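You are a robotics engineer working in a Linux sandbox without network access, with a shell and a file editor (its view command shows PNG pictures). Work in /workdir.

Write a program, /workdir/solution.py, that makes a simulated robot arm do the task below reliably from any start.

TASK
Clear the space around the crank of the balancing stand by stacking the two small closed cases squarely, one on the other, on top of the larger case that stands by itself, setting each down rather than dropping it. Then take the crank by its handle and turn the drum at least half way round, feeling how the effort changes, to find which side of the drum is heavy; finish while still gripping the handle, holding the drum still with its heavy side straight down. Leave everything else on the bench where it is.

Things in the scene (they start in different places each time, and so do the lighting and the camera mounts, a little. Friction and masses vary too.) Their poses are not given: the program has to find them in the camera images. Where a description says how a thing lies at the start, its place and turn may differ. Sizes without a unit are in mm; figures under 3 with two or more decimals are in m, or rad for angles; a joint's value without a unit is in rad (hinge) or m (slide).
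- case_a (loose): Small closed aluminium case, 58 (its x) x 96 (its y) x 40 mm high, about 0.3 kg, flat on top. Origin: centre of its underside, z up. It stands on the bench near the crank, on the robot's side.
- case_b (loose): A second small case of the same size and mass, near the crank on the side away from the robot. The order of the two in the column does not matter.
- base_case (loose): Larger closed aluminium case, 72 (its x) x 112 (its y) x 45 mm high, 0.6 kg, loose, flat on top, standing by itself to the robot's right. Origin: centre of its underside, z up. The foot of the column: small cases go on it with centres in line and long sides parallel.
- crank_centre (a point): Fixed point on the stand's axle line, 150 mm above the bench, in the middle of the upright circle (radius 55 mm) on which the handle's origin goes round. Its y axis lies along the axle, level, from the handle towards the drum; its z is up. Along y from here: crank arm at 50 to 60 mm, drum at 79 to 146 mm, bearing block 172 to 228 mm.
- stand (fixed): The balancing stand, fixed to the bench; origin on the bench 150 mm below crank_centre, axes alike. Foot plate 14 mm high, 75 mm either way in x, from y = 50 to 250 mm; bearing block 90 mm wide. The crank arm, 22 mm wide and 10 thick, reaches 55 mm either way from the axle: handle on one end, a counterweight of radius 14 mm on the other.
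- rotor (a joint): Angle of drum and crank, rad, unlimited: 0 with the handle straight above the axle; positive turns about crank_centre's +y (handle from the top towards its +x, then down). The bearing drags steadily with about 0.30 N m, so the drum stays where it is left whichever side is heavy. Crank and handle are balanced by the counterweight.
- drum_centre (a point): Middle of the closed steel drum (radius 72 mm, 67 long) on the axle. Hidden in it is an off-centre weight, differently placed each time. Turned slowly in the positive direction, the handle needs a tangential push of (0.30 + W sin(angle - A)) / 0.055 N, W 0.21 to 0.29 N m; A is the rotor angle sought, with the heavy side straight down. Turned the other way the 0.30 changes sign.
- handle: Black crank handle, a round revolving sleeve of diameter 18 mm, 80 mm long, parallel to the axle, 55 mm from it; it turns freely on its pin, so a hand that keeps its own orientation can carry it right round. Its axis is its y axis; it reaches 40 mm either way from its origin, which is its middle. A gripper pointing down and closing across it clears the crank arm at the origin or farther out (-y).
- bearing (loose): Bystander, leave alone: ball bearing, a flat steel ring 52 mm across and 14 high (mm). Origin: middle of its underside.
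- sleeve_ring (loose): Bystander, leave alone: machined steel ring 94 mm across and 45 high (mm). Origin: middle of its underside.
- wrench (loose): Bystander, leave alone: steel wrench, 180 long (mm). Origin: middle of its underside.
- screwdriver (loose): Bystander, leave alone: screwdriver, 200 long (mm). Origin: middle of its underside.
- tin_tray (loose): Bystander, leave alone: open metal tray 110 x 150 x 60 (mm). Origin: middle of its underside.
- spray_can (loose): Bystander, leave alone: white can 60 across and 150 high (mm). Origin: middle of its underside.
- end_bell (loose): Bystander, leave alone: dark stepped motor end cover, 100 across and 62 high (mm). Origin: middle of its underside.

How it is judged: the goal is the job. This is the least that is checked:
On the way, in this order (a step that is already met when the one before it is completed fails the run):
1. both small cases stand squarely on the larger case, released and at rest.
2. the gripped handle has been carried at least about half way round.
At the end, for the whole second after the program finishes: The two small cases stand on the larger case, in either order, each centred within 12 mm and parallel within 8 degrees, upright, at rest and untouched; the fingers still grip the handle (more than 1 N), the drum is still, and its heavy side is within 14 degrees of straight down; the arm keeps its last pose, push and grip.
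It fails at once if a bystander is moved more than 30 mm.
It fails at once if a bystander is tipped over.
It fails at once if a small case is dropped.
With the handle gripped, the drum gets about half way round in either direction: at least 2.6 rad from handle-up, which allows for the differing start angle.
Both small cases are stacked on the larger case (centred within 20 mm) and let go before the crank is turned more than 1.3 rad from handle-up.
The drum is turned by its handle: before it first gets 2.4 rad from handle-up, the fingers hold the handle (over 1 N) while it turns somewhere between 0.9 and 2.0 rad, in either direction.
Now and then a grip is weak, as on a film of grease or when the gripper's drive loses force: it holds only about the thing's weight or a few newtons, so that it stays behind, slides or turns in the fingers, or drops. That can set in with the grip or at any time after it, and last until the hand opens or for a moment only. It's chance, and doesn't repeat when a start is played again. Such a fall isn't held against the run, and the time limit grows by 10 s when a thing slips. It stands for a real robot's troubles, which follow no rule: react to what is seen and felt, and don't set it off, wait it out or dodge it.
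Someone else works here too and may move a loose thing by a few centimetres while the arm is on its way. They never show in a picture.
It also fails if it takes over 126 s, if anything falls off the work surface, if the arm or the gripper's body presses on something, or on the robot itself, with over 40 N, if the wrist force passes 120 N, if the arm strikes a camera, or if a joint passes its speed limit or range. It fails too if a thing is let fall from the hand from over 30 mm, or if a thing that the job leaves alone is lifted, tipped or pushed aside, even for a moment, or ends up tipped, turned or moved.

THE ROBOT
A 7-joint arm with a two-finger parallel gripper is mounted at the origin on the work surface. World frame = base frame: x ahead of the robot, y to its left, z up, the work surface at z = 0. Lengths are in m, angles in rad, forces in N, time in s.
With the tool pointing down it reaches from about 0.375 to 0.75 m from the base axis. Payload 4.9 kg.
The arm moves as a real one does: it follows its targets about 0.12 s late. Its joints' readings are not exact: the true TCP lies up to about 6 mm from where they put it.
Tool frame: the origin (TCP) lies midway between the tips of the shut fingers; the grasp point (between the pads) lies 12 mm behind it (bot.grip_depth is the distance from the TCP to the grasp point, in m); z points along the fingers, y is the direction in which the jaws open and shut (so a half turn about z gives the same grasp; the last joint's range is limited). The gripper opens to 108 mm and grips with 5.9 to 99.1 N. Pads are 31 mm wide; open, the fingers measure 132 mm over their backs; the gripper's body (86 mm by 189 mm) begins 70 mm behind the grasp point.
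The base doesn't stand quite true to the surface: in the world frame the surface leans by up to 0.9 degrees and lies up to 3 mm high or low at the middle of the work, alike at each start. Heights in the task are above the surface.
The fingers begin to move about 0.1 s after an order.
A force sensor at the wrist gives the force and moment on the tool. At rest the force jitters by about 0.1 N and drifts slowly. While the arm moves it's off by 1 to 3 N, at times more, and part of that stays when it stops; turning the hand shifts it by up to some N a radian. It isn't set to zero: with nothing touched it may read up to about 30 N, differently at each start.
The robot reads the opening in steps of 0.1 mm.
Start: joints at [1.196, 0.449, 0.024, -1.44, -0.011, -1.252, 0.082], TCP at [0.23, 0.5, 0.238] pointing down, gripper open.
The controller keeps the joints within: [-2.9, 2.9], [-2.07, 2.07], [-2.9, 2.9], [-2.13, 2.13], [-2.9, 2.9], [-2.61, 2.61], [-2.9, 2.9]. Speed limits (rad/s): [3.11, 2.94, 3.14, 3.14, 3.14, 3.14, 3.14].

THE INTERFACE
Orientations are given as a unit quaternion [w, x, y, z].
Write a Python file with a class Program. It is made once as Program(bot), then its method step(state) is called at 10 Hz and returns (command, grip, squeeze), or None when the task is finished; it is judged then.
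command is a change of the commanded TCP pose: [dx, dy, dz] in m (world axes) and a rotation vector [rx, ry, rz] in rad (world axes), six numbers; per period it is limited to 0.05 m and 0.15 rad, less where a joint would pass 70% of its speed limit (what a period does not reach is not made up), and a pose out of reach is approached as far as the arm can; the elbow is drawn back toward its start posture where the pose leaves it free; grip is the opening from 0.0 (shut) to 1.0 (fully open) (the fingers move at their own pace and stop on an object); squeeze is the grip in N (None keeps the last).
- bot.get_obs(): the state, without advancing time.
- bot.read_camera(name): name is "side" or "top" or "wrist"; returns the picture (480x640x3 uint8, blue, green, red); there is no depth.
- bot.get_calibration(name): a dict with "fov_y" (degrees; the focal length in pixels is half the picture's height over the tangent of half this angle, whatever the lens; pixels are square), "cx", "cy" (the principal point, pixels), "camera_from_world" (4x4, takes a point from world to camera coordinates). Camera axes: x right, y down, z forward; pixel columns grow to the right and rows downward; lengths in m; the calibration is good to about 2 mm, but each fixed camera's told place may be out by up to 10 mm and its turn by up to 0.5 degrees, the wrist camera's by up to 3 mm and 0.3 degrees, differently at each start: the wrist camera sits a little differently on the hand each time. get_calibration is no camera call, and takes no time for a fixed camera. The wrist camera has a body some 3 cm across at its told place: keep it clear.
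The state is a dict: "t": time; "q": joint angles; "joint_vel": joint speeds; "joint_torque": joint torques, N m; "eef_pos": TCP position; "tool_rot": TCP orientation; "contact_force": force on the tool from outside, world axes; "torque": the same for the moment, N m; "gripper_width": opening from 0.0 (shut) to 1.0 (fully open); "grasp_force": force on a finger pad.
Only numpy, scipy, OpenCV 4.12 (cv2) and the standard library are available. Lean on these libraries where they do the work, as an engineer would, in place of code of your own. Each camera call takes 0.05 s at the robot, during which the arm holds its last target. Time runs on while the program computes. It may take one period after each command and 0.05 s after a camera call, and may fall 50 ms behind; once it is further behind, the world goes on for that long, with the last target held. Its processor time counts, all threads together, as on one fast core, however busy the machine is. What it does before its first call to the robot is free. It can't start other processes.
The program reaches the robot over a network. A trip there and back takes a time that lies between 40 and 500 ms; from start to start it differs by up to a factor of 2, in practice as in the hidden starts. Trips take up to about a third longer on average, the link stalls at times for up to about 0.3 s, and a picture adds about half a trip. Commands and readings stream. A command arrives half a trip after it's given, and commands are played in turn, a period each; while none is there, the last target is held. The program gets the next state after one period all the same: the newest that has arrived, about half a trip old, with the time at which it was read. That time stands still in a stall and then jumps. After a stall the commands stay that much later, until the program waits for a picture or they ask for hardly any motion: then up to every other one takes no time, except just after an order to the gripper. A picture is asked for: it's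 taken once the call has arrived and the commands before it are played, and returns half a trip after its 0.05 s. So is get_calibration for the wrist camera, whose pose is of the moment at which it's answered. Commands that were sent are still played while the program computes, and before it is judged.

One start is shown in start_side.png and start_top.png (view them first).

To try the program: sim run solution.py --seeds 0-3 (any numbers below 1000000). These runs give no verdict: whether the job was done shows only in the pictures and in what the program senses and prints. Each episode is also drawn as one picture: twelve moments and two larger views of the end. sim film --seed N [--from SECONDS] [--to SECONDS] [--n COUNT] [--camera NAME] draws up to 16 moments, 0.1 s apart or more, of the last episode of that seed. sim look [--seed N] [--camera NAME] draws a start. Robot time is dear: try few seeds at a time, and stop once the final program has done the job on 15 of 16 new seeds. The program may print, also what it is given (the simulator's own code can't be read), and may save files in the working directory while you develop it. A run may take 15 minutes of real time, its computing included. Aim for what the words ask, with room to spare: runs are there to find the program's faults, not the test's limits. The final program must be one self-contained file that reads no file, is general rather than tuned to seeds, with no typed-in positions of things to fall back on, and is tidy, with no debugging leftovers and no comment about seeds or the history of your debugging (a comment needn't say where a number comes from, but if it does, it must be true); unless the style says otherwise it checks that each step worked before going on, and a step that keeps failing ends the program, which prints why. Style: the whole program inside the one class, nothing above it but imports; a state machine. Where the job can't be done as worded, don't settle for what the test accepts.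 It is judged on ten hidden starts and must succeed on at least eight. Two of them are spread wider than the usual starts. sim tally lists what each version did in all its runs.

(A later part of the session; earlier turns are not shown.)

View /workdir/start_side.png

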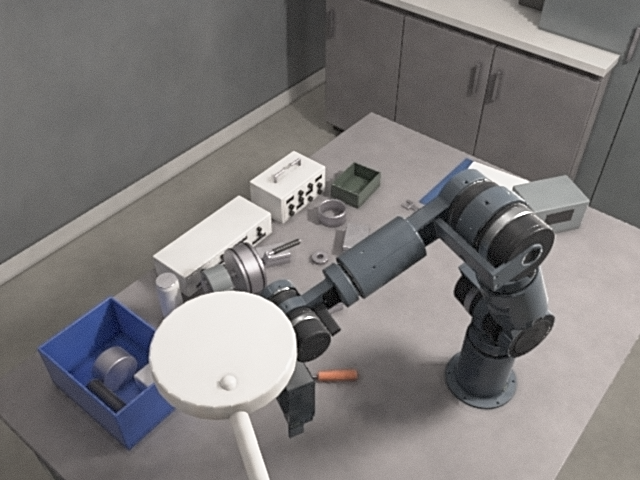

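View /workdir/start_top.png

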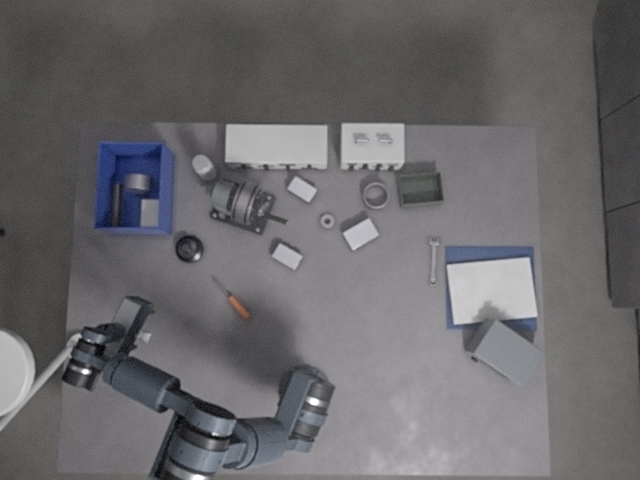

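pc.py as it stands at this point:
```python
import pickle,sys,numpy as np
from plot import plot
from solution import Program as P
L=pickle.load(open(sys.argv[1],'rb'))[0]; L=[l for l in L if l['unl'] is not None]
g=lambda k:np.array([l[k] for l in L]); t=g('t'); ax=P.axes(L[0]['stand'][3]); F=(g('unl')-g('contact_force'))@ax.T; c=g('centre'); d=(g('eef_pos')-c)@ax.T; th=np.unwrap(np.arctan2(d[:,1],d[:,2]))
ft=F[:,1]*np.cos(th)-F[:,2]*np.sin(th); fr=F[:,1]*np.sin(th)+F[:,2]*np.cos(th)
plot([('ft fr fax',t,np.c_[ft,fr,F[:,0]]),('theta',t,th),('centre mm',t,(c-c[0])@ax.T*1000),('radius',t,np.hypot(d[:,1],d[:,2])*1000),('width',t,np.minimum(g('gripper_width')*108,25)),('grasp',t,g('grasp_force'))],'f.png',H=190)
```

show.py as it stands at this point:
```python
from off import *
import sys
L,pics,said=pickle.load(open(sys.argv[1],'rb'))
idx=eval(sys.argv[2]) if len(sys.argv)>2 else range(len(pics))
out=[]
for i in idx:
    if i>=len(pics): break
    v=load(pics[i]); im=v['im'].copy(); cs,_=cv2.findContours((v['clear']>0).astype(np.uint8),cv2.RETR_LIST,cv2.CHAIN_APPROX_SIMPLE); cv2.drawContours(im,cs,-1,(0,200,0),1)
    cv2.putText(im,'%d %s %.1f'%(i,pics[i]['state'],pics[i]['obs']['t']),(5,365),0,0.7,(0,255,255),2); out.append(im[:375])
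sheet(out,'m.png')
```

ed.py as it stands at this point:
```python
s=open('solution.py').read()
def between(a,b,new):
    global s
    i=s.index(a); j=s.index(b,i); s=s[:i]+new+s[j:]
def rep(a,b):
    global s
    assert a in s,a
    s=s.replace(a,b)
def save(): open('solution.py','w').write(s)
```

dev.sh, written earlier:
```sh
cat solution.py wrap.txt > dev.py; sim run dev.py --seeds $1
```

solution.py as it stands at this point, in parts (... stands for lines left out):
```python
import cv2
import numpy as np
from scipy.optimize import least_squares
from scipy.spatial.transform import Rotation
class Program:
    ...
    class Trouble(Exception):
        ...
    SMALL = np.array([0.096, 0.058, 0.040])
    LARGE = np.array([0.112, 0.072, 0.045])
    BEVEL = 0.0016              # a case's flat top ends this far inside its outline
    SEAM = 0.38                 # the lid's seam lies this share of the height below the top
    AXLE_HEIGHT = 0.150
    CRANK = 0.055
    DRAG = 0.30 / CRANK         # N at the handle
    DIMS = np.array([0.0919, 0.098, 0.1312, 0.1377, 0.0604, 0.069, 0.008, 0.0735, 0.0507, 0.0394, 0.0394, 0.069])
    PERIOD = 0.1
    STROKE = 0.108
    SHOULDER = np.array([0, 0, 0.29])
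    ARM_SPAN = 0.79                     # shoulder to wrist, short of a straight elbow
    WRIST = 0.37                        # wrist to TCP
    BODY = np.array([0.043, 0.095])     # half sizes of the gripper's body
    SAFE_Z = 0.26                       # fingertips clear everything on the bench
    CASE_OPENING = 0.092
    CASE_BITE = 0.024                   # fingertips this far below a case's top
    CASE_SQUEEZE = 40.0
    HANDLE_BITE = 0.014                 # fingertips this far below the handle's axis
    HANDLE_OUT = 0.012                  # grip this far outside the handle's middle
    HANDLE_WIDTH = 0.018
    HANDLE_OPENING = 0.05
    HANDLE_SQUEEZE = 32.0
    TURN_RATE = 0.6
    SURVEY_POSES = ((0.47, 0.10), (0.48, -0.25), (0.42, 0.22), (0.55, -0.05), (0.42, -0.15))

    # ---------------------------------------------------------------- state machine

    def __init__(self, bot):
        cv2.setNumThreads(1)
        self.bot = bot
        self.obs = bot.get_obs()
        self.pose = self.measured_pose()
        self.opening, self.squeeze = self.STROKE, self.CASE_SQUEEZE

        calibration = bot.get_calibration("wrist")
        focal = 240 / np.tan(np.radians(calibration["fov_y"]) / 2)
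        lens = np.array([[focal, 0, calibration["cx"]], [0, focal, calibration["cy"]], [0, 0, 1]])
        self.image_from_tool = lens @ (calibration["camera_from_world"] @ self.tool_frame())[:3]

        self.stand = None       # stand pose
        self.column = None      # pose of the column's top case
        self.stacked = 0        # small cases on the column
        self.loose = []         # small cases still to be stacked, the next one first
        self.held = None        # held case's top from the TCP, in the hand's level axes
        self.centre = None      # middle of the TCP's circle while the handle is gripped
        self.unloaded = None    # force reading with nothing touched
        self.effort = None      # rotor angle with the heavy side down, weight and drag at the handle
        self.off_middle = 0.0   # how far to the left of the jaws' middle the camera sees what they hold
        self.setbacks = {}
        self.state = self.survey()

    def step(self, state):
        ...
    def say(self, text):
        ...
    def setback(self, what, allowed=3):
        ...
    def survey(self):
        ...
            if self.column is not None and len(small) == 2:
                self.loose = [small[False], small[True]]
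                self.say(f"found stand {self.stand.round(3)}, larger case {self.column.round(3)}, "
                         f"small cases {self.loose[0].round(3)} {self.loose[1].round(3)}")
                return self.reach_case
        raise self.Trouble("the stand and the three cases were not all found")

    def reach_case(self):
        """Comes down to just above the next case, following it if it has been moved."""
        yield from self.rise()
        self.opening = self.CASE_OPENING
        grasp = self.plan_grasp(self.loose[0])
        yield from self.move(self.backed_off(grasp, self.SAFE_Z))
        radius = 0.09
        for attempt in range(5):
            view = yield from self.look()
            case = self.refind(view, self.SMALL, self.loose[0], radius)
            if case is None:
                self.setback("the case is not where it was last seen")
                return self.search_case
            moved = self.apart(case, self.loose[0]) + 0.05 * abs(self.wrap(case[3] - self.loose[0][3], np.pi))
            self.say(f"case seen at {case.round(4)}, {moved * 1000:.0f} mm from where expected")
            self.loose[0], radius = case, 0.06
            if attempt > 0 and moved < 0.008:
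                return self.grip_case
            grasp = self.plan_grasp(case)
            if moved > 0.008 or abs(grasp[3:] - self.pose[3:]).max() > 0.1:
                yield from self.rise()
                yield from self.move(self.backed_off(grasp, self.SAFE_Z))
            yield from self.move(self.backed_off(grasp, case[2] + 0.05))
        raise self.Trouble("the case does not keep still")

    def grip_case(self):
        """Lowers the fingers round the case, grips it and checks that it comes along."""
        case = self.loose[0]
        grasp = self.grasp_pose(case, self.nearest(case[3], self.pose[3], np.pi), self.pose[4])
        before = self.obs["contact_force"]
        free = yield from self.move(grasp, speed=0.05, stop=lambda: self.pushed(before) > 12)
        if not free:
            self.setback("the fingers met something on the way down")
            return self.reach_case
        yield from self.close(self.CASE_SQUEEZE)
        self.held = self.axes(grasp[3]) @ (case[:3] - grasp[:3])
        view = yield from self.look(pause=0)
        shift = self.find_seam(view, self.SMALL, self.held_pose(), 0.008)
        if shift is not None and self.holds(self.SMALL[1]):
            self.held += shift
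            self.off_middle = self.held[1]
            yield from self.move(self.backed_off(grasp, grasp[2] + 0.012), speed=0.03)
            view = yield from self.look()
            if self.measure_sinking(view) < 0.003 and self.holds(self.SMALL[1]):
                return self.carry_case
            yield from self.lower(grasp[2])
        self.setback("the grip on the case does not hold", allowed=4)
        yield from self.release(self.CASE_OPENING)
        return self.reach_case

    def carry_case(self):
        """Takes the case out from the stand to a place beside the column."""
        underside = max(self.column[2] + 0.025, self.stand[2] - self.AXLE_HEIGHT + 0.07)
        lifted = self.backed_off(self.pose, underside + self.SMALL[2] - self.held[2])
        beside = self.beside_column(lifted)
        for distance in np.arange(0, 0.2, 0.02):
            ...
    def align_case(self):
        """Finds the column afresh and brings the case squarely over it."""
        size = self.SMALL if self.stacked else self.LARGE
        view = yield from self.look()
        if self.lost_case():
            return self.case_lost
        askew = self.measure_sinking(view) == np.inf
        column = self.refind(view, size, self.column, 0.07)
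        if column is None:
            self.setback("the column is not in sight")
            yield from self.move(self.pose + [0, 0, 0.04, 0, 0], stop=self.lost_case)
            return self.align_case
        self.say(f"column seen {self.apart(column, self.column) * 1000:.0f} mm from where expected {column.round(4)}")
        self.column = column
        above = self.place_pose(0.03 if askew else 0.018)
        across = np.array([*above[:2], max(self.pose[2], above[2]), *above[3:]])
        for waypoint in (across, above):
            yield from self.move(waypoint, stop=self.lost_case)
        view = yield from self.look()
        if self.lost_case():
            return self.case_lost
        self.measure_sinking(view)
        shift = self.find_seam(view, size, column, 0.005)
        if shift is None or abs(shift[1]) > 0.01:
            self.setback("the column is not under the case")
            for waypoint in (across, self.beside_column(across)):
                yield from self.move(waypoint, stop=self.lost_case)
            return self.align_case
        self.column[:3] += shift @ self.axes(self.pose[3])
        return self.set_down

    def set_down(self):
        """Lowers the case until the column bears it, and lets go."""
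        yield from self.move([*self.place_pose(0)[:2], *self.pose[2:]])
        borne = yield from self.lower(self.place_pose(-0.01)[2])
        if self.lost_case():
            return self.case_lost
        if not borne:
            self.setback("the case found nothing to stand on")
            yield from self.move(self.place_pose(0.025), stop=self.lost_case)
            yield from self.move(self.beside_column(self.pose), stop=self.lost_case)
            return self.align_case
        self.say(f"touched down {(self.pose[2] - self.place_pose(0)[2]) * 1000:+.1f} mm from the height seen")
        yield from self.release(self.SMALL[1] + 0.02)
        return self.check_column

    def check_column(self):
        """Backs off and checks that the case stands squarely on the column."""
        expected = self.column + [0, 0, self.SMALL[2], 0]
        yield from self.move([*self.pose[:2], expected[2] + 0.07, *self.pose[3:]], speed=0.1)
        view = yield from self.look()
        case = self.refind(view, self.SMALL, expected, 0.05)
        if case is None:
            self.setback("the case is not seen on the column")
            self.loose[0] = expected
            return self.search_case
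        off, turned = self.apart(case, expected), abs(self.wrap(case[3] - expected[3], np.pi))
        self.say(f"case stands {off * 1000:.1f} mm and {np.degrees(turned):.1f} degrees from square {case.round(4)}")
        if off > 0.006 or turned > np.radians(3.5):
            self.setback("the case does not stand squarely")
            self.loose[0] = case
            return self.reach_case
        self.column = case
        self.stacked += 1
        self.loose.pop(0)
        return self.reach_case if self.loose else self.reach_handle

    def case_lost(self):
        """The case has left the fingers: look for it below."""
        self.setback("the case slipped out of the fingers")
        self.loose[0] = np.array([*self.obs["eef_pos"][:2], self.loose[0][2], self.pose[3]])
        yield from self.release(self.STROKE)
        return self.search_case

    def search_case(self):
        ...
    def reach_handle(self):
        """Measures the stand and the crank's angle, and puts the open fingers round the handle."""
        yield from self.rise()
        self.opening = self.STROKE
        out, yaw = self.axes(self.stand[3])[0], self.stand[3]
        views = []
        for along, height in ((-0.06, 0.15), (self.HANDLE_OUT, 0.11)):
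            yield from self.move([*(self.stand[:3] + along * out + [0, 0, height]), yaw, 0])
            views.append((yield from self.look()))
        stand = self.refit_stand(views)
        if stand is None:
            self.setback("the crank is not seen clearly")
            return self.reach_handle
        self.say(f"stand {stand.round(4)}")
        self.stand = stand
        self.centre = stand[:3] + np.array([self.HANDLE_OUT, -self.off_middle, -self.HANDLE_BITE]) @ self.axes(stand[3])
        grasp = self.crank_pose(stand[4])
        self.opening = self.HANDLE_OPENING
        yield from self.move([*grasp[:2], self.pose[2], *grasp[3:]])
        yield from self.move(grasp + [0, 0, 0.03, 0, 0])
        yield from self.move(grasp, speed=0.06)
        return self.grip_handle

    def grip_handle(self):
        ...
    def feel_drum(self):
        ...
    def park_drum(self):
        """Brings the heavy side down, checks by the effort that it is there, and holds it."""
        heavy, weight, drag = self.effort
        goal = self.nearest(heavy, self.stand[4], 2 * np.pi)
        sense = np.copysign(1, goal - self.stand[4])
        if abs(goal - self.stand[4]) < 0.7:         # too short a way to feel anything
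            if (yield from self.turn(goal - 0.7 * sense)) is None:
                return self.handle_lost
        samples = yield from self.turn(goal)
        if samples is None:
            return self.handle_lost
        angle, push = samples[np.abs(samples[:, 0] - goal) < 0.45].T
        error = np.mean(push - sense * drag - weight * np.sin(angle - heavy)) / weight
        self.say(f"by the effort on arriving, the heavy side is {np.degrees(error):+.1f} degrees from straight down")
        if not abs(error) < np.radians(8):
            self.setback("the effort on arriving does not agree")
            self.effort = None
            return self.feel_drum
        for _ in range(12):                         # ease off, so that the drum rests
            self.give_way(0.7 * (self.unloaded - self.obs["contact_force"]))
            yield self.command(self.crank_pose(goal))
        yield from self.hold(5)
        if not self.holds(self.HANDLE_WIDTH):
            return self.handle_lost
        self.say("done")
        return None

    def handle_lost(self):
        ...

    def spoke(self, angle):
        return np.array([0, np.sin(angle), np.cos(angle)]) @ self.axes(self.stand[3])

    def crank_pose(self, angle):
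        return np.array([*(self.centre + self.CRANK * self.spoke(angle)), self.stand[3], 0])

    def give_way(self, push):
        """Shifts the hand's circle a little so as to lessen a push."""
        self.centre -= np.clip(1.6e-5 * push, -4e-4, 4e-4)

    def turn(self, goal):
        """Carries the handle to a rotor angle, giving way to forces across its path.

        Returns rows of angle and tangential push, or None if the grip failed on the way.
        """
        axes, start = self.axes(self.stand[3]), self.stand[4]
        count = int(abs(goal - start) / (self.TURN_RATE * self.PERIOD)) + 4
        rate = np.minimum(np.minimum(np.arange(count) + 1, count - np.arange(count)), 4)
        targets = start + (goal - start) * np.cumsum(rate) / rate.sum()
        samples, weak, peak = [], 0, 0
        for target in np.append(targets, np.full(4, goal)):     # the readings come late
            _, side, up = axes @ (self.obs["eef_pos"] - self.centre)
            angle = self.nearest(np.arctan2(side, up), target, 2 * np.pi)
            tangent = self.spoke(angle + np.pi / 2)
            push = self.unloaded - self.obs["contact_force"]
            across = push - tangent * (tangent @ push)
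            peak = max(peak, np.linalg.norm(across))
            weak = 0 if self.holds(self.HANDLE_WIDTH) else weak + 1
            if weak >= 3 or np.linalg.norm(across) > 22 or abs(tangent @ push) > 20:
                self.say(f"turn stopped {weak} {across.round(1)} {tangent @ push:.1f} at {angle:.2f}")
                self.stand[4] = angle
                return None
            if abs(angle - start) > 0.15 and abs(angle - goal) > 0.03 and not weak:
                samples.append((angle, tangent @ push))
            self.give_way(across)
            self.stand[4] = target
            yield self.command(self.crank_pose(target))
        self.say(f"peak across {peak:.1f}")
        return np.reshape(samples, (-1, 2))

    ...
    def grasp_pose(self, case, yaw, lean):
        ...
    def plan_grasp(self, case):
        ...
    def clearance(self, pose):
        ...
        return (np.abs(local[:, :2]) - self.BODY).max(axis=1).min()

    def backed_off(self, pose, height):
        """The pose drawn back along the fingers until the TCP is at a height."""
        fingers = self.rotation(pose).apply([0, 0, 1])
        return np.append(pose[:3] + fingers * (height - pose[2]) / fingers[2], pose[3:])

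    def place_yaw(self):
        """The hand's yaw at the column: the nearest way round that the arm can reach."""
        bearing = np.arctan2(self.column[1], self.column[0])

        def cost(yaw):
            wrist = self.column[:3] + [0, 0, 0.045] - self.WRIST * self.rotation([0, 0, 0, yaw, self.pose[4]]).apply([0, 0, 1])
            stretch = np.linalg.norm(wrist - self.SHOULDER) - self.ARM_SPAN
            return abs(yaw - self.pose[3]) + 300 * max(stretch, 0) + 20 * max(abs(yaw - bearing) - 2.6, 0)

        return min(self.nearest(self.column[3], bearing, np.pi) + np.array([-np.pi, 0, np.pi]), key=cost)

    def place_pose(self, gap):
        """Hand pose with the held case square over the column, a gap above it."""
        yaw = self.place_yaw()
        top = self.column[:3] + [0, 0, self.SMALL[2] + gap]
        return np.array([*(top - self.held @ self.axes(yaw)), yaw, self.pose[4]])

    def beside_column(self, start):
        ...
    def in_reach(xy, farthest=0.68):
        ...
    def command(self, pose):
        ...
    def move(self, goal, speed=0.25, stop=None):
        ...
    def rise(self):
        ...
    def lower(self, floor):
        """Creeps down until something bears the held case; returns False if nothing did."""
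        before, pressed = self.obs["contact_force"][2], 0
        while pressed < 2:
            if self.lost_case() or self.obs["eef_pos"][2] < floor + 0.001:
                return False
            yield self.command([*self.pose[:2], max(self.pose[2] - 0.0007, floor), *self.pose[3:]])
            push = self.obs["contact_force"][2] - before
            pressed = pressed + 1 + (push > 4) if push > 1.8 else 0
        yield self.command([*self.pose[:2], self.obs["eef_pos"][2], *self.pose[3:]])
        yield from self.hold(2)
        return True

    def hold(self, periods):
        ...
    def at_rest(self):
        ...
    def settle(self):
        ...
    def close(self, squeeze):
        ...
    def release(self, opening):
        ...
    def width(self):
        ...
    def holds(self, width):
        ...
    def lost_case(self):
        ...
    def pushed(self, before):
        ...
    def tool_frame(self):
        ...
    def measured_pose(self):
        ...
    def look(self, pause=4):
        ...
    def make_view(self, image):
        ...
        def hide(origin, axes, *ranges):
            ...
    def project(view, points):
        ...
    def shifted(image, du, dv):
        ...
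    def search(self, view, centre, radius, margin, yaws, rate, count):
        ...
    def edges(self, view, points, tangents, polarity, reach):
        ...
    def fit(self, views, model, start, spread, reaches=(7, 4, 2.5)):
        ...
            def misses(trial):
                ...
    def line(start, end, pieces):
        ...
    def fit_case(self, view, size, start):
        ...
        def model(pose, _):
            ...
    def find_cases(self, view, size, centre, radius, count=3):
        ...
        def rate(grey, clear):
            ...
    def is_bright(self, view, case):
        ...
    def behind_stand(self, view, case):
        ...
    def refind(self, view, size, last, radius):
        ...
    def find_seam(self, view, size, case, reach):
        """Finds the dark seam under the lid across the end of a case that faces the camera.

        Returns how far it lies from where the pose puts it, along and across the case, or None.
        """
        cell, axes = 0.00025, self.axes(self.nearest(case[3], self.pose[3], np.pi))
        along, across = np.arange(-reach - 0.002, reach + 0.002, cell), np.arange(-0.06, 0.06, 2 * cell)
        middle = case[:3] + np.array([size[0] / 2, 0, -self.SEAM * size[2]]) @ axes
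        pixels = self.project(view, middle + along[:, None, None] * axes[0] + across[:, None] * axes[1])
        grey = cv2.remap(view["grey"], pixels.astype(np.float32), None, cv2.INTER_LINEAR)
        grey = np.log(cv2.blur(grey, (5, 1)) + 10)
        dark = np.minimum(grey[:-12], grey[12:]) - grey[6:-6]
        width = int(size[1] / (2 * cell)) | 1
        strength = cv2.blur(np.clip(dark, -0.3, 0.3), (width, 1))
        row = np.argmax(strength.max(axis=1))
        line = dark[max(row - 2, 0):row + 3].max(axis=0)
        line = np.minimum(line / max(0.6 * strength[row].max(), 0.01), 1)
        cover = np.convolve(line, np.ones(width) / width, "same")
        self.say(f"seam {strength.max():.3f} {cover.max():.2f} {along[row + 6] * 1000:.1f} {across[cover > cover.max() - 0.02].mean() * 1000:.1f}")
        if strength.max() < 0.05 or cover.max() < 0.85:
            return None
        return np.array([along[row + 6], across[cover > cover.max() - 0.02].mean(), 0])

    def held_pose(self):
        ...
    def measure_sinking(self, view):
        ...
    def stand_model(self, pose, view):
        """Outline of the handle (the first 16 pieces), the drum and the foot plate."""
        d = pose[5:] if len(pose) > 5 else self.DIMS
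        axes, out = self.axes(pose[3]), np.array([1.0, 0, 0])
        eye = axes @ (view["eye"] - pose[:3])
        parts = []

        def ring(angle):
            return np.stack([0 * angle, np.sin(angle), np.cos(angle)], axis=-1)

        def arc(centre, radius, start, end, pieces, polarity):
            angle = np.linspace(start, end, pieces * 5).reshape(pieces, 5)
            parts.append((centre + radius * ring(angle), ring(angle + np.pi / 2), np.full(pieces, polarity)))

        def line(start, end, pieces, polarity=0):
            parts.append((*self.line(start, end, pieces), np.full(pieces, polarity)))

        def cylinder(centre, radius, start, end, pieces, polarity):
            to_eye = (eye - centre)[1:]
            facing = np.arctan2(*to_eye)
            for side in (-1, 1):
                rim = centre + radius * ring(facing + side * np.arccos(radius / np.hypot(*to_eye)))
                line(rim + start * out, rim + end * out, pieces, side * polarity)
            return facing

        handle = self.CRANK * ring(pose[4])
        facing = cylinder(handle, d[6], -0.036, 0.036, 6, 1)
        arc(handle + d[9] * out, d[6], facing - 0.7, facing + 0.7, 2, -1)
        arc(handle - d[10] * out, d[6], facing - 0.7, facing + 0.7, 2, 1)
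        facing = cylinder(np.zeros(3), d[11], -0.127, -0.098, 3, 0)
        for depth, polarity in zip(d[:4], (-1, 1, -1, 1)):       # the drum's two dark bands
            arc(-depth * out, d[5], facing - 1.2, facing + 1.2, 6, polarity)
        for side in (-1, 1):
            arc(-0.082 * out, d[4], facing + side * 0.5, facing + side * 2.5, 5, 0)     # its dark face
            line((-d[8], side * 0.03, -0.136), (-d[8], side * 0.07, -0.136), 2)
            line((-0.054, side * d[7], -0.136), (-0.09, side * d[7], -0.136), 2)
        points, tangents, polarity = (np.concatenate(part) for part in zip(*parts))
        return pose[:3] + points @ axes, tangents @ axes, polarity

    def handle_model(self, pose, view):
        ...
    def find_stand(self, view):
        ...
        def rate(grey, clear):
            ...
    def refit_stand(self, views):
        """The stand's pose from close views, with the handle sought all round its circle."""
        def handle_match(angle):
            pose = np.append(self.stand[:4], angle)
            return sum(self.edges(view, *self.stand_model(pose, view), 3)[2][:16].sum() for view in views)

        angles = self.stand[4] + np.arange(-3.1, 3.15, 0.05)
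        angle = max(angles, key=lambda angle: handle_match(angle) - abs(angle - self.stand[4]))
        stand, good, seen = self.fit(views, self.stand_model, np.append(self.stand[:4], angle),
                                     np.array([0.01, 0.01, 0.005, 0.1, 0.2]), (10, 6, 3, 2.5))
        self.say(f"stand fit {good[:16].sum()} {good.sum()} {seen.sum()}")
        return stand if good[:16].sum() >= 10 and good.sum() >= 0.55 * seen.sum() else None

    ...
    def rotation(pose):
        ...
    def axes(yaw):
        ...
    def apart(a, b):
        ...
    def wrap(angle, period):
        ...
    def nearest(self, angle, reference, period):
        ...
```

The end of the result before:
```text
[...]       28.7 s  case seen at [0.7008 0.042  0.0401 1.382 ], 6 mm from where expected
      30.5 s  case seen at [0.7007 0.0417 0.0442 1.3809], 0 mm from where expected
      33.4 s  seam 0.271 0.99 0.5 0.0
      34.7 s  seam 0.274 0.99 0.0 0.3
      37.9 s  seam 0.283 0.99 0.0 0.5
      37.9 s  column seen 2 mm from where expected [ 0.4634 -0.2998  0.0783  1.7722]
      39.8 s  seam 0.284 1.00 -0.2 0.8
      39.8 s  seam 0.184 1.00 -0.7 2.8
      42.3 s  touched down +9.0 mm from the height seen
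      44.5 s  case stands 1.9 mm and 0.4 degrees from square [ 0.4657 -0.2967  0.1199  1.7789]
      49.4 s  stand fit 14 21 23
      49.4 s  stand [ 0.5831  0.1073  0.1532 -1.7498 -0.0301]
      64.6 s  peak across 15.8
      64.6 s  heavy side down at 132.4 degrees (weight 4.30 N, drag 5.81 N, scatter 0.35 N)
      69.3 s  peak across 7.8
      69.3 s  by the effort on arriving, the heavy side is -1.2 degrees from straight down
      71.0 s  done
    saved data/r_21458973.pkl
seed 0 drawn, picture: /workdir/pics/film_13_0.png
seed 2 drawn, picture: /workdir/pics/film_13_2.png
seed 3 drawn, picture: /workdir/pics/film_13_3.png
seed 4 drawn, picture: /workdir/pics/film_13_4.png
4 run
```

```bash
cd /workdir; cat > pk.py <<'E'
import pickle,sys,numpy as np,itertools
for f in sys.argv[1:]:
    L=pickle.load(open(f,'rb'))[0]; o=[]
    for k,g in itertools.groupby(L,lambda l:l['state']):
        g=list(g); F=np.array([l['contact_force'] for l in g]); m=np.linalg.norm(F-L[5]['contact_force'],axis=1).max()
        if m>8:o.append('%s %.0f'%(k,m))
    q=np.abs([l['q'] for l in L]); print(f,o,'q7',q[:,6].max().round(2),'minq4',q[:,3].min().round(2),'maxq4',q[:,3].max().round(2))
    w=[(round(l['t'],1),l['state'],round(l['grasp_force'],1)) for l in L if l['opening']==0 and 0<l['grasp_force']<31 and l['state'] not in('grip_case','grip_handle')]; print('   weak',w[:8],len(w))
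E
python3 pk.py data/r_21459*.pkl data/r_21458973.pkl; python3 pc.py data/r_21459640.pkl; python3 show.py data/r_21459640.pkl "[2,3,6,7,8,10,13,14,15]"
```

View /workdir/f.png

View /workdir/m.png

```text
data/r_21459210.pkl ['set_down 29', 'set_down 29', 'feel_drum 14', 'park_drum 8'] q7 1.91 minq4 0.81 maxq4 2.0
   weak [] 0
data/r_21459230.pkl ['set_down 28', 'set_down 25', 'grip_handle 12', 'feel_drum 12', 'park_drum 13'] q7 1.68 minq4 0.39 maxq4 1.87
   weak [] 0
data/r_21459640.pkl ['grip_case 12', 'set_down 23', 'set_down 9', 'feel_drum 15', 'park_drum 19'] q7 2.68 minq4 0.58 maxq4 1.91
   weak [] 0
data/r_21458973.pkl ['set_down 23', 'set_down 34', 'feel_drum 17', 'park_drum 9', ' 8'] q7 2.15 minq4 0.84 maxq4 2.0
   weak [] 0
```

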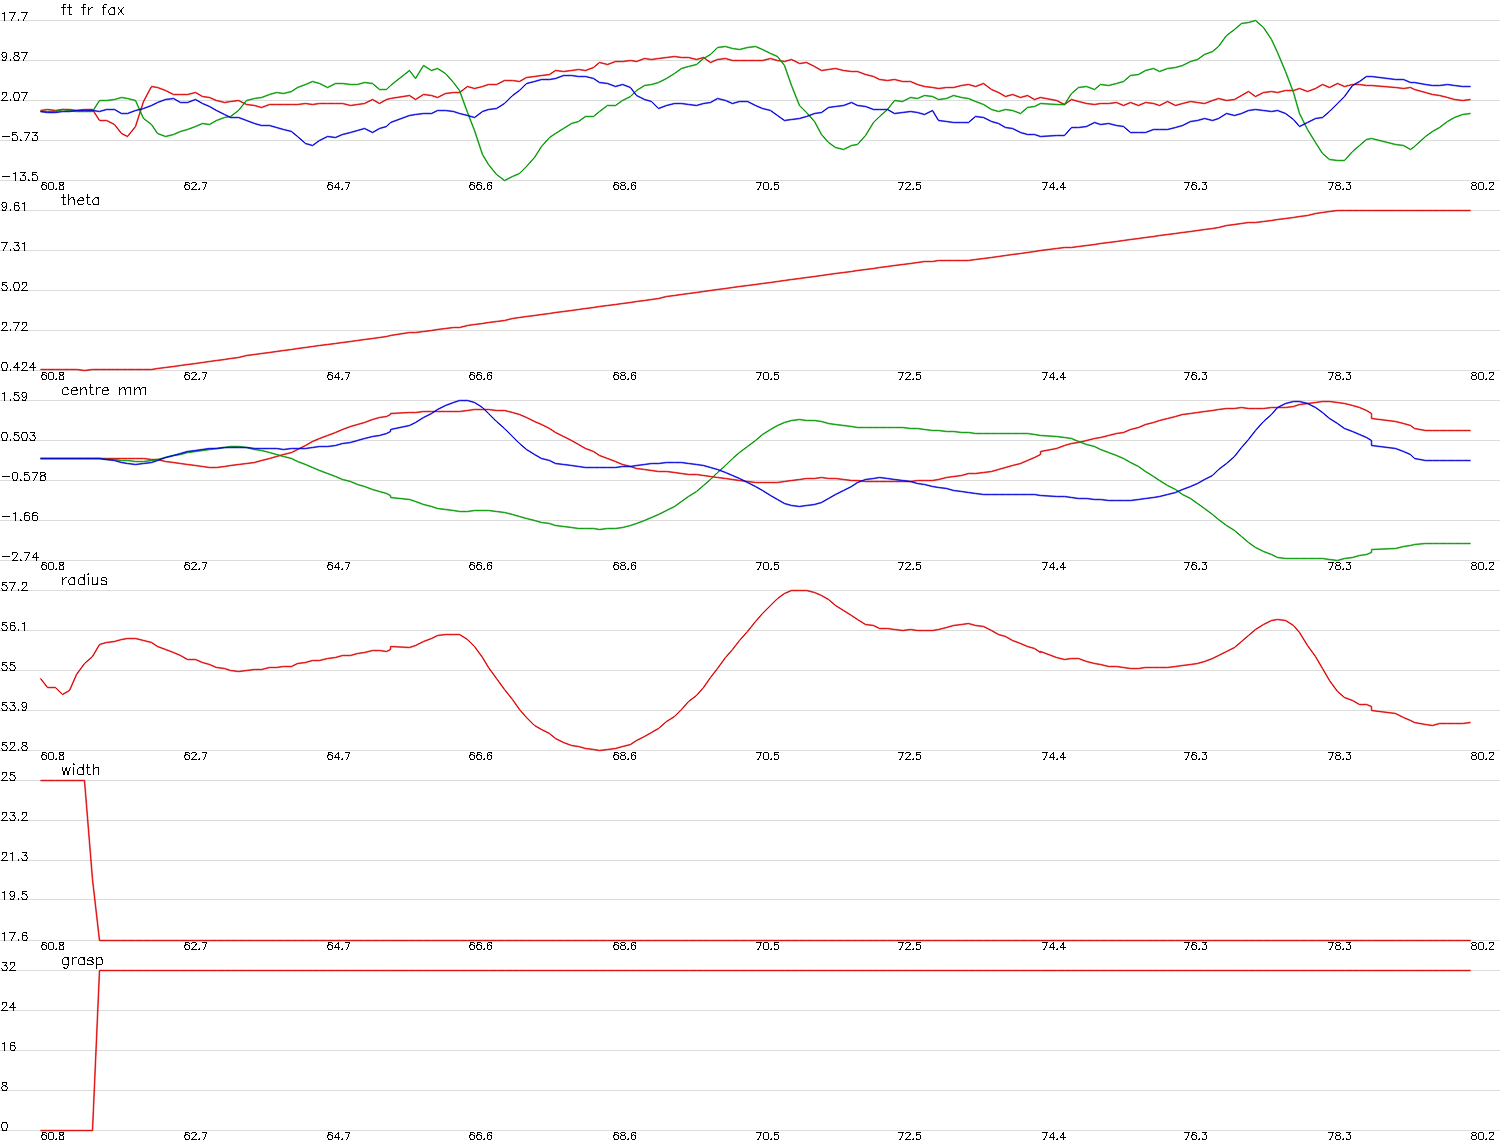

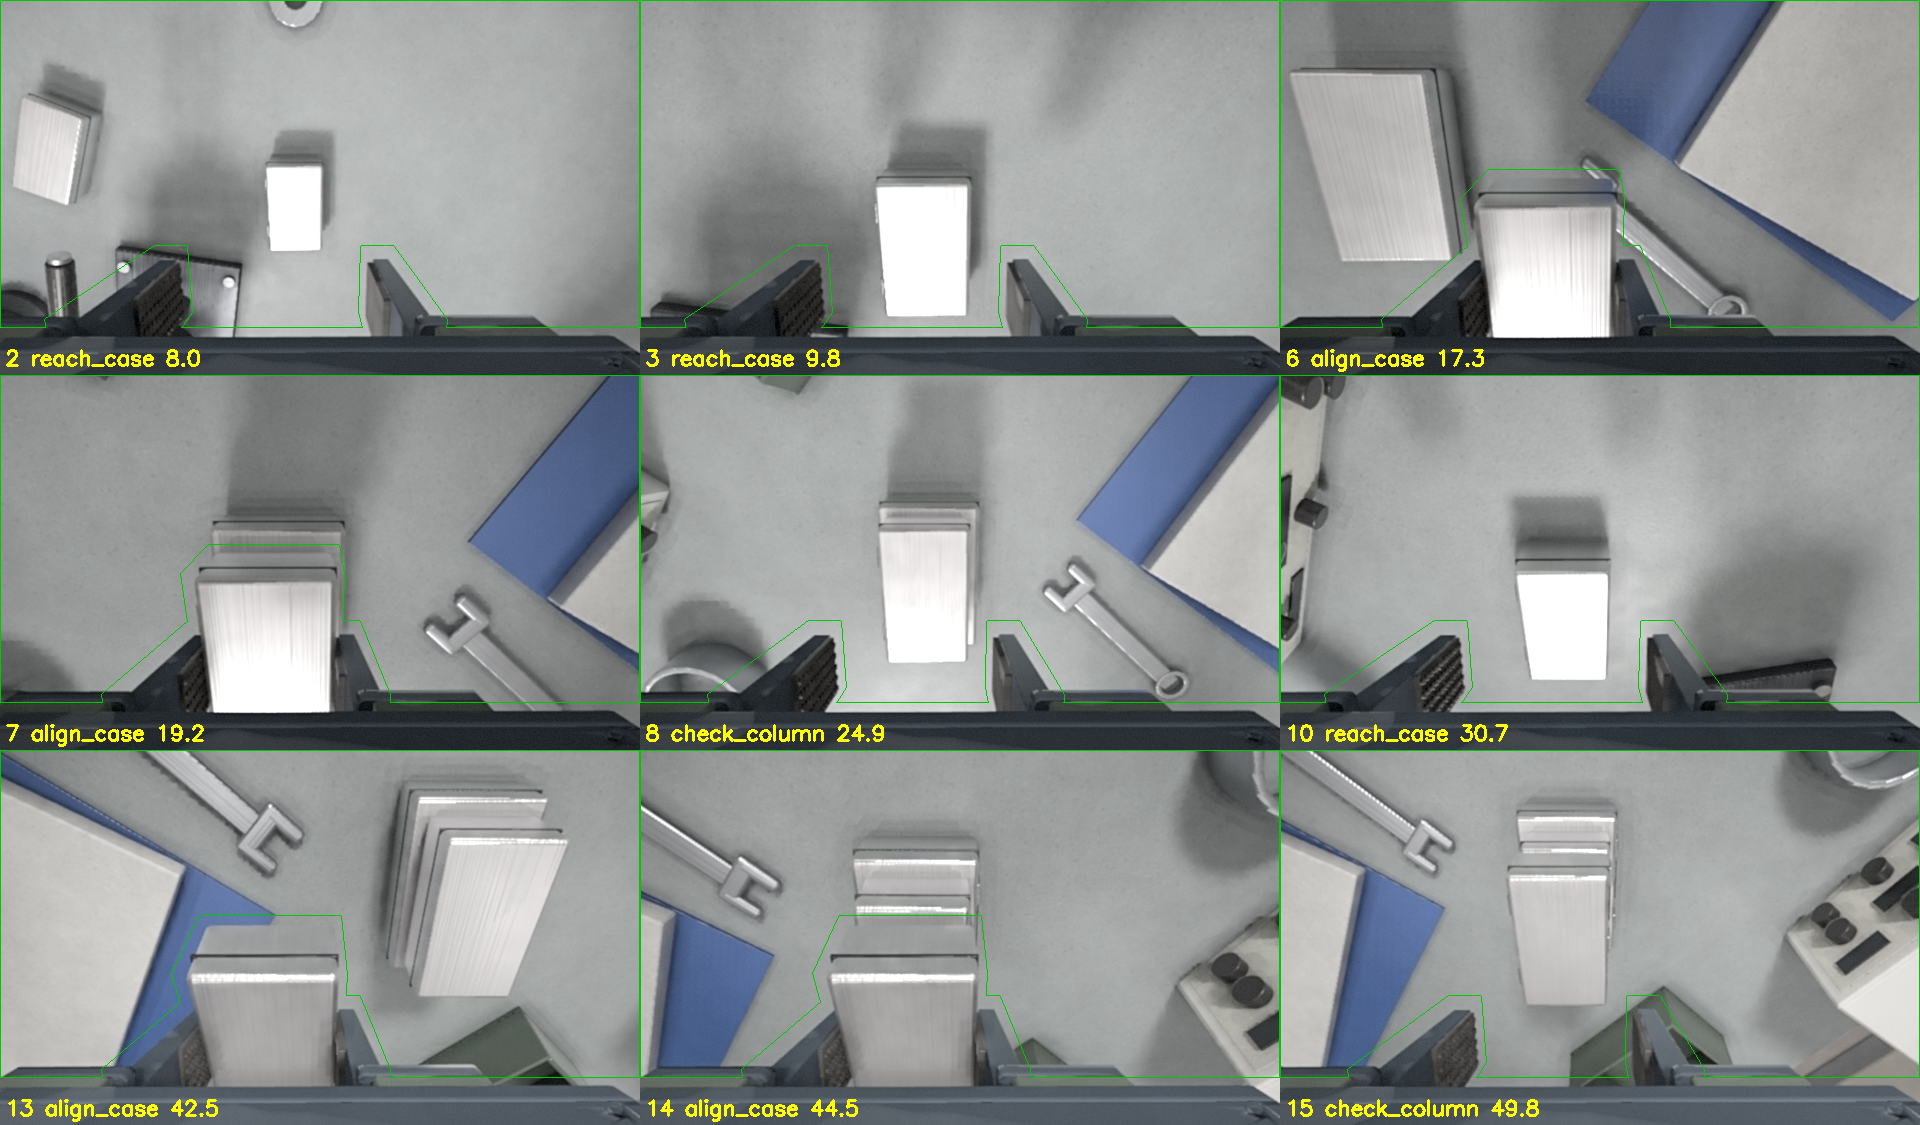

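```bash
cd /workdir; python3 - <<'E'
from ed import *
import re
# constants
between("    SMALL = ","    # ---------------------------------------------------------------- state machine",'''    # The things, in m and N.
    SMALL = np.array([0.096, 0.058, 0.040])
    LARGE = np.array([0.112, 0.072, 0.045])
    BEVEL = 0.0016                      # a case's flat top ends this far inside its outline
    SEAM = 0.38                         # the lid's seam lies this share of the height below the top
    AXLE_HEIGHT = 0.150
    CRANK = 0.055
    HANDLE_WIDTH = 0.018
    DRAG = 0.30 / CRANK

    # The robot.
    PERIOD = 0.1
    STROKE = 0.108
    BODY = np.array([0.043, 0.095])     # half sizes of the gripper's body
    SHOULDER = np.array([0, 0, 0.29])
    ARM_SPAN = 0.79                     # shoulder to wrist, short of a straight elbow
    WRIST = 0.37                        # wrist to TCP

    # The way of working.
    SURVEY_POSES = ((0.47, 0.10), (0.48, -0.25), (0.42, 0.22), (0.55, -0.05), (0.42, -0.15))
    SAFE_Z = 0.26                       # fingertips clear everything on the bench
    CASE_OPENING = 0.086
    CASE_BITE = 0.024                   # fingertips this far below a case's top
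    CASE_SQUEEZE = 40.0
    HANDLE_OPENING = 0.05
    HANDLE_BITE = 0.014                 # fingertips this far below the handle's axis
    HANDLE_OUT = 0.012                  # grip this far outside the handle's middle
    HANDLE_SQUEEZE = 32.0
    TURN_RATE = 0.55                    # rad/s

''')
rep("        self.unloaded = None ","        self.radius = None      # its radius\n        self.unloaded = None ")
between("    def reach_case(self","        yield from self.close(self.CASE_SQUEEZE)",'''    def reach_case(self):
        """Comes down to just above the next case, following it if it has been moved."""
        yield from self.rise()
        self.opening = self.CASE_OPENING
        yield from self.move(self.hover(self.plan_grasp(self.loose[0])))
        for attempt in range(5):
            view = yield from self.look()
            last, case = self.loose[0], self.refind(view, self.SMALL, self.loose[0], 0.07)
            if case is None:
                self.setback("the case is not where it was last seen")
                return self.search_case
            self.loose[0] = case
            moved = self.apart(case, last) > 0.01 or abs(self.wrap(case[3] - last[3], np.pi)) > 0.1
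            if moved:
                self.say(f"the case lies {self.apart(case, last) * 1000:.0f} mm from where it was")
            elif attempt > 0:
                return self.grip_case
            grasp = self.plan_grasp(case)
            if moved or np.abs(grasp[3:] - self.pose[3:]).max() > 0.1:
                yield from self.move(self.hover(self.pose))
                yield from self.move(self.hover(grasp))
            yield from self.move(self.backed_off(grasp, case[2] + 0.05))
        raise self.Trouble("the case does not keep still")

    def grip_case(self):
        """Lowers the fingers round the case, grips it and checks that it comes along."""
        case = self.loose[0]
        grasp = self.grasp_pose(case, self.nearest(case[3], self.pose[3], np.pi), self.pose[4])
        yield from self.move(self.backed_off(grasp, case[2] + 0.012))
        view = yield from self.look()
        shift = self.find_seam(view, self.SMALL, case, 0.008)
        if shift is None or abs(shift[1]) > 0.008:
            self.setback("the case is not below the fingers")
            return self.reach_case
        before = self.obs["contact_force"]
        if not (yield from self.move(grasp, speed=0.03, stop=lambda: self.pushed(before) > 10)):
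            self.setback("the fingers met something on the way down")
            return self.reach_case
''')
rep('''        self.say(f"column seen {self.apart(column, self.column) * 1000:.0f} mm from where expected {column.round(4)}")
''','''        if self.apart(column, self.column) > 0.012:
            self.say(f"the column stands {self.apart(column, self.column) * 1000:.0f} mm from where it was")
''')
rep("0.03 if askew else 0.018","0.028 if askew else 0.017")
rep("self.pose[2] - 0.0007","self.pose[2] - 0.00055")
rep(" degrees from square {case.round(4)}"," degrees from square")
rep('''        self.setback("the case slipped out of the fingers")
        self.loose[0] = np.array([*self.obs["eef_pos"][:2], self.loose[0][2], self.pose[3]])
        yield from self.release(self.STROKE)
        return self.search_case
''','''        self.setback("the case slipped out of the fingers")
        self.loose[0] = np.array([*self.obs["eef_pos"][:2], self.loose[0][2], self.pose[3]])
        yield from self.release(self.CASE_OPENING)
        return self.check_column if self.apart(self.pose, self.column) < 0.015 else self.search_case
''')
rep('''        self.say(f"stand {stand.round(4)}")
''','''        self.say(f"handle seen at {np.degrees(stand[4]):.0f} degrees")
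''')
rep("        grasp = self.crank_pose(stand[4])\n","        self.radius = self.CRANK\n        grasp = self.crank_pose(stand[4])\n")
rep("self.centre + self.CRANK * self.spoke(angle)","self.centre + self.radius * self.spoke(angle)")
between("    def give_way","    def turn(",'''    def give_way(self, push, angle):
        """Shifts the hand's circle and changes its size a little, so as to lessen a push."""
        self.centre -= 5e-6 * push
        self.radius -= 5e-6 * push @ self.spoke(angle)

''')
rep("self.give_way(across)","self.give_way(across, angle)")
rep('self.give_way(0.7 * (self.unloaded - self.obs["contact_force"]))','self.give_way(self.unloaded - self.obs["contact_force"], goal)')
rep("np.linalg.norm(across) > 22","np.linalg.norm(across) > 26")
rep('''        self.say(f"seam {strength.max():.3f} {cover.max():.2f} {along[row + 6] * 1000:.1f} {across[cover > cover.max() - 0.02].mean() * 1000:.1f}")
''','')
rep('''        self.say(f"stand fit {good[:16].sum()} {good.sum()} {seen.sum()}")
''','')
between("    def place_yaw","    def place_pose",'''    def hover(self, pose):
        """The pose drawn back along the fingers, as far up towards the safe height as the arm reaches."""
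        options = [self.backed_off(pose, self.SAFE_Z - drop) for drop in np.arange(0, 0.081, 0.02)]
        return min(options, key=self.overreach)

    def overreach(self, pose):
        """How much farther from the shoulder a pose needs the wrist than the arm spans."""
        wrist = pose[:3] - self.WRIST * self.rotation(pose).apply([0, 0, 1])
        return max(np.linalg.norm(wrist - self.SHOULDER) - self.ARM_SPAN, 0)

    def place_yaw(self):
        """The hand's yaw at the column: the nearest way round that the arm and its last joint allow."""
        bearing = np.arctan2(self.column[1], self.column[0])

        def cost(yaw):
            pose = np.array([*self.column[:2], self.column[2] + 0.045, yaw, self.pose[4]])
            return abs(yaw - self.pose[3]) + 300 * self.overreach(pose) + 20 * max(abs(yaw - bearing) - 2.6, 0)

        return min(self.nearest(self.column[3], bearing, np.pi) + np.array([-np.pi, 0, np.pi]), key=cost)

''')
rep('''        d = pose[5:] if len(pose) > 5 else self.DIMS
''','''        sleeve, drum, face = 0.008, 0.069, 0.0604       # radii as they show in a picture
''')
between("        facing = cylinder(handle","        points, tangents, polarity = (np.concatenate(part) for part in zip(*parts))",'''        facing = cylinder(handle, sleeve, -0.036, 0.036, 6, 1)
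        for end in (1, -1):
            arc(handle + end * 0.0394 * out, sleeve, facing - 0.7, facing + 0.7, 2, -end)
        facing = cylinder(np.zeros(3), drum, -0.127, -0.098, 3, 0)
        for depth, polarity in ((0.0919, -1), (0.098, 1), (0.1312, -1), (0.1377, 1)):   # its two dark bands
            arc(-depth * out, drum, facing - 1.2, facing + 1.2, 6, polarity)
        for side in (-1, 1):
            arc(-0.082 * out, face, facing + side * 0.5, facing + side * 2.5, 5, 0)
            line((-0.0507, side * 0.03, -0.136), (-0.0507, side * 0.07, -0.136), 2)
            line((-0.054, side * 0.0735, -0.136), (-0.09, side * 0.0735, -0.136), 2)
''')
save()
E
cat > wrap2.txt <<'E'


_Dev = Program
class Program(_Dev):
    """fault injection: minimum squeeze in mid carry and mid sweep"""
    def step(s,st):
        r=super().step(st)
        if r is None: return r
        n=s.state.__name__; c=s.__dict__.setdefault('_c',{}); c[n]=c.get(n,0)+1
        if n=='carry_case' and 16<=c[n]<19 and not c.get('check_column'): return r[0],0.6,r[2]
        if n=='feel_drum' and 40<=c[n]<48: return r[0],0.21,r[2]
        return r
E
cat solution.py wrap.txt wrap2.txt > dev2.py; sim run dev2.py --seeds 5 | cut -c1-200;  sh dev.sh 6-8 2>&1 | cut -c1-220
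```

```text
seed 5: ran (119.77 s, 3.99 s of it while the program computed)
  peaks (forces smoothed over 0.04 s; joint_speed as a share of its limit): {'wrist_N': 15.48, 'joint_speed': 0.39}
  printed:
      11.7 s  found stand [ 0.553  0.175  0.15  -1.55   0.235], larger case [ 0.598 -0.237  0.051  1.729], small cases [0.428 0.117 0.045 1.393] [0.672 0.154 0.045 1.491]
      24.8 s  the case slipped out of the fingers; trying again
      45.5 s  touched down +3.0 mm from the height seen
      47.8 s  case stands 0.4 mm and 0.1 degrees from square
      66.7 s  touched down +1.5 mm from the height seen
      69.0 s  case stands 1.9 mm and 0.2 degrees from square
      73.9 s  handle seen at 17 degrees
      82.4 s  turn stopped 3 [-1.1  1.5  1.3] 2.3 at 2.46
      82.4 s  the grip on the handle does not hold; trying again
      87.0 s  handle seen at 151 degrees
      92.5 s  turn stopped 3 [-0.9  0.1  1.7] 3.6 at 2.67
      92.5 s  the grip on the handle does not hold; trying again
      97.0 s  handle seen at 165 degrees
     113.8 s  peak across 11.2
     113.8 s  heavy side down at -131.9 degrees (weight 4.36 N, drag 5.74 N, scatter 0.29 N)
     116.5 s  peak across 15.0
     116.5 s  by the effort on arriving, the heavy side is +2.0 degrees from straight down
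     118.2 s  done
    saved data/r_21477603.pkl
seed 5 drawn, picture: /workdir/pics/film_14_5.png
1 run
seed 6: ran (98.33 s, 2.13 s of it while the program computed)
  peaks (forces smoothed over 0.04 s; joint_speed as a share of its limit): {'wrist_N': 55.68, 'joint_speed': 0.45}
  printed:
       5.7 s  found stand [ 0.568 -0.01   0.15  -1.627  0.112], larger case [ 0.531 -0.219  0.048  2.054], small cases [ 0.429 -0.046  0.047  1.46 ] [ 0.672 -0.079  0.043  1.717]
      25.0 s  touched down +1.0 mm from the height seen
      27.5 s  case stands 1.6 mm and 0.8 degrees from square
      46.0 s  touched down +4.1 mm from the height seen
      48.4 s  case stands 1.8 mm and 0.9 degrees from square
      52.8 s  handle seen at 8 degrees
      59.1 s  turn stopped 0 [18.9 -2.1 17.8] 13.0 at 0.82
      59.1 s  the grip on the handle does not hold; trying again
      63.8 s  handle seen at 107 degrees
      70.1 s  turn stopped 0 [-24.2   1.9  16.8] 16.5 at 2.18
      70.1 s  the grip on the handle does not hold; trying again
      75.0 s  handle seen at 160 degrees
      91.8 s  peak across 14.4
      91.8 s  heavy side down at -120.8 degrees (weight 5.04 N, drag 5.73 N, scatter 0.27 N)
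      95.0 s  peak across 9.2
      95.0 s  by the effort on arriving, the heavy side is -0.3 degrees from straight down
      96.7 s  done
    saved data/r_21484502.pkl
seed 7: ran (78.94 s, 1.55 s of it while the program computed)
  peaks (forces smoothed over 0.04 s; joint_speed as a share of its limit): {'wrist_N': 27.76, 'joint_speed': 0.35}
  printed:
       5.8 s  found stand [ 0.591 -0.005  0.154 -1.85  -0.122], larger case [ 0.408 -0.315  0.049  1.196], small cases [0.464 0.    0.047 1.459] [ 0.699 -0.087  0.044  1.194]
      26.2 s  touched down +2.1 mm from the height seen
      28.7 s  case stands 0.3 mm and 0.2 degrees from square
      48.6 s  touched down +2.6 mm from the height seen
      51.2 s  case stands 0.5 mm and 0.3 degrees from square
      56.2 s  handle seen at -8 degrees
      72.8 s  peak across 10.7
      72.8 s  heavy side down at -47.3 degrees (weight 4.77 N, drag 5.63 N, scatter 0.27 N)
      73.6 s  peak across 5.2
      75.6 s  peak across 7.2
      75.6 s  by the effort on arriving, the heavy side is -1.9 degrees from straight down
      77.3 s  done
    saved data/r_21482935.pkl
seed 8: ran (79.82 s, 1.51 s of it while the program computed)
  peaks (forces smoothed over 0.04 s; joint_speed as a share of its limit): {'wrist_N': 23.16, 'joint_speed': 0.42}; upsets: ['base_case was moved 16 mm at 17.3 s']
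  printed:
       5.6 s  found stand [ 0.569  0.103  0.155 -1.303 -0.042], larger case [ 0.401 -0.281  0.047  1.162], small cases [0.468 0.021 0.048 1.788] [0.698 0.089 0.041 1.717]
      18.4 s  the column stands 21 mm from where it was
      24.6 s  touched down -1.2 mm from the height seen
      27.1 s  case stands 2.4 mm and 0.0 degrees from square
      47.5 s  touched down -0.8 mm from the height seen
      49.8 s  case stands 1.1 mm and 0.2 degrees from square
      54.8 s  handle seen at -3 degrees
      71.8 s  peak across 13.2
      71.8 s  heavy side down at 120.5 degrees (weight 4.93 N, drag 5.81 N, scatter 0.30 N)
      76.5 s  peak across 7.7
      76.5 s  by the effort on arriving, the heavy side is -2.6 degrees from straight down
      78.2 s  done
    saved data/r_21483249.pkl
seed 6 drawn, picture: /workdir/pics/film_17_6.png
seed 7 drawn, picture: /workdir/pics/film_17_7.png
seed 8 drawn, picture: /workdir/pics/film_17_8.png
3 run
```

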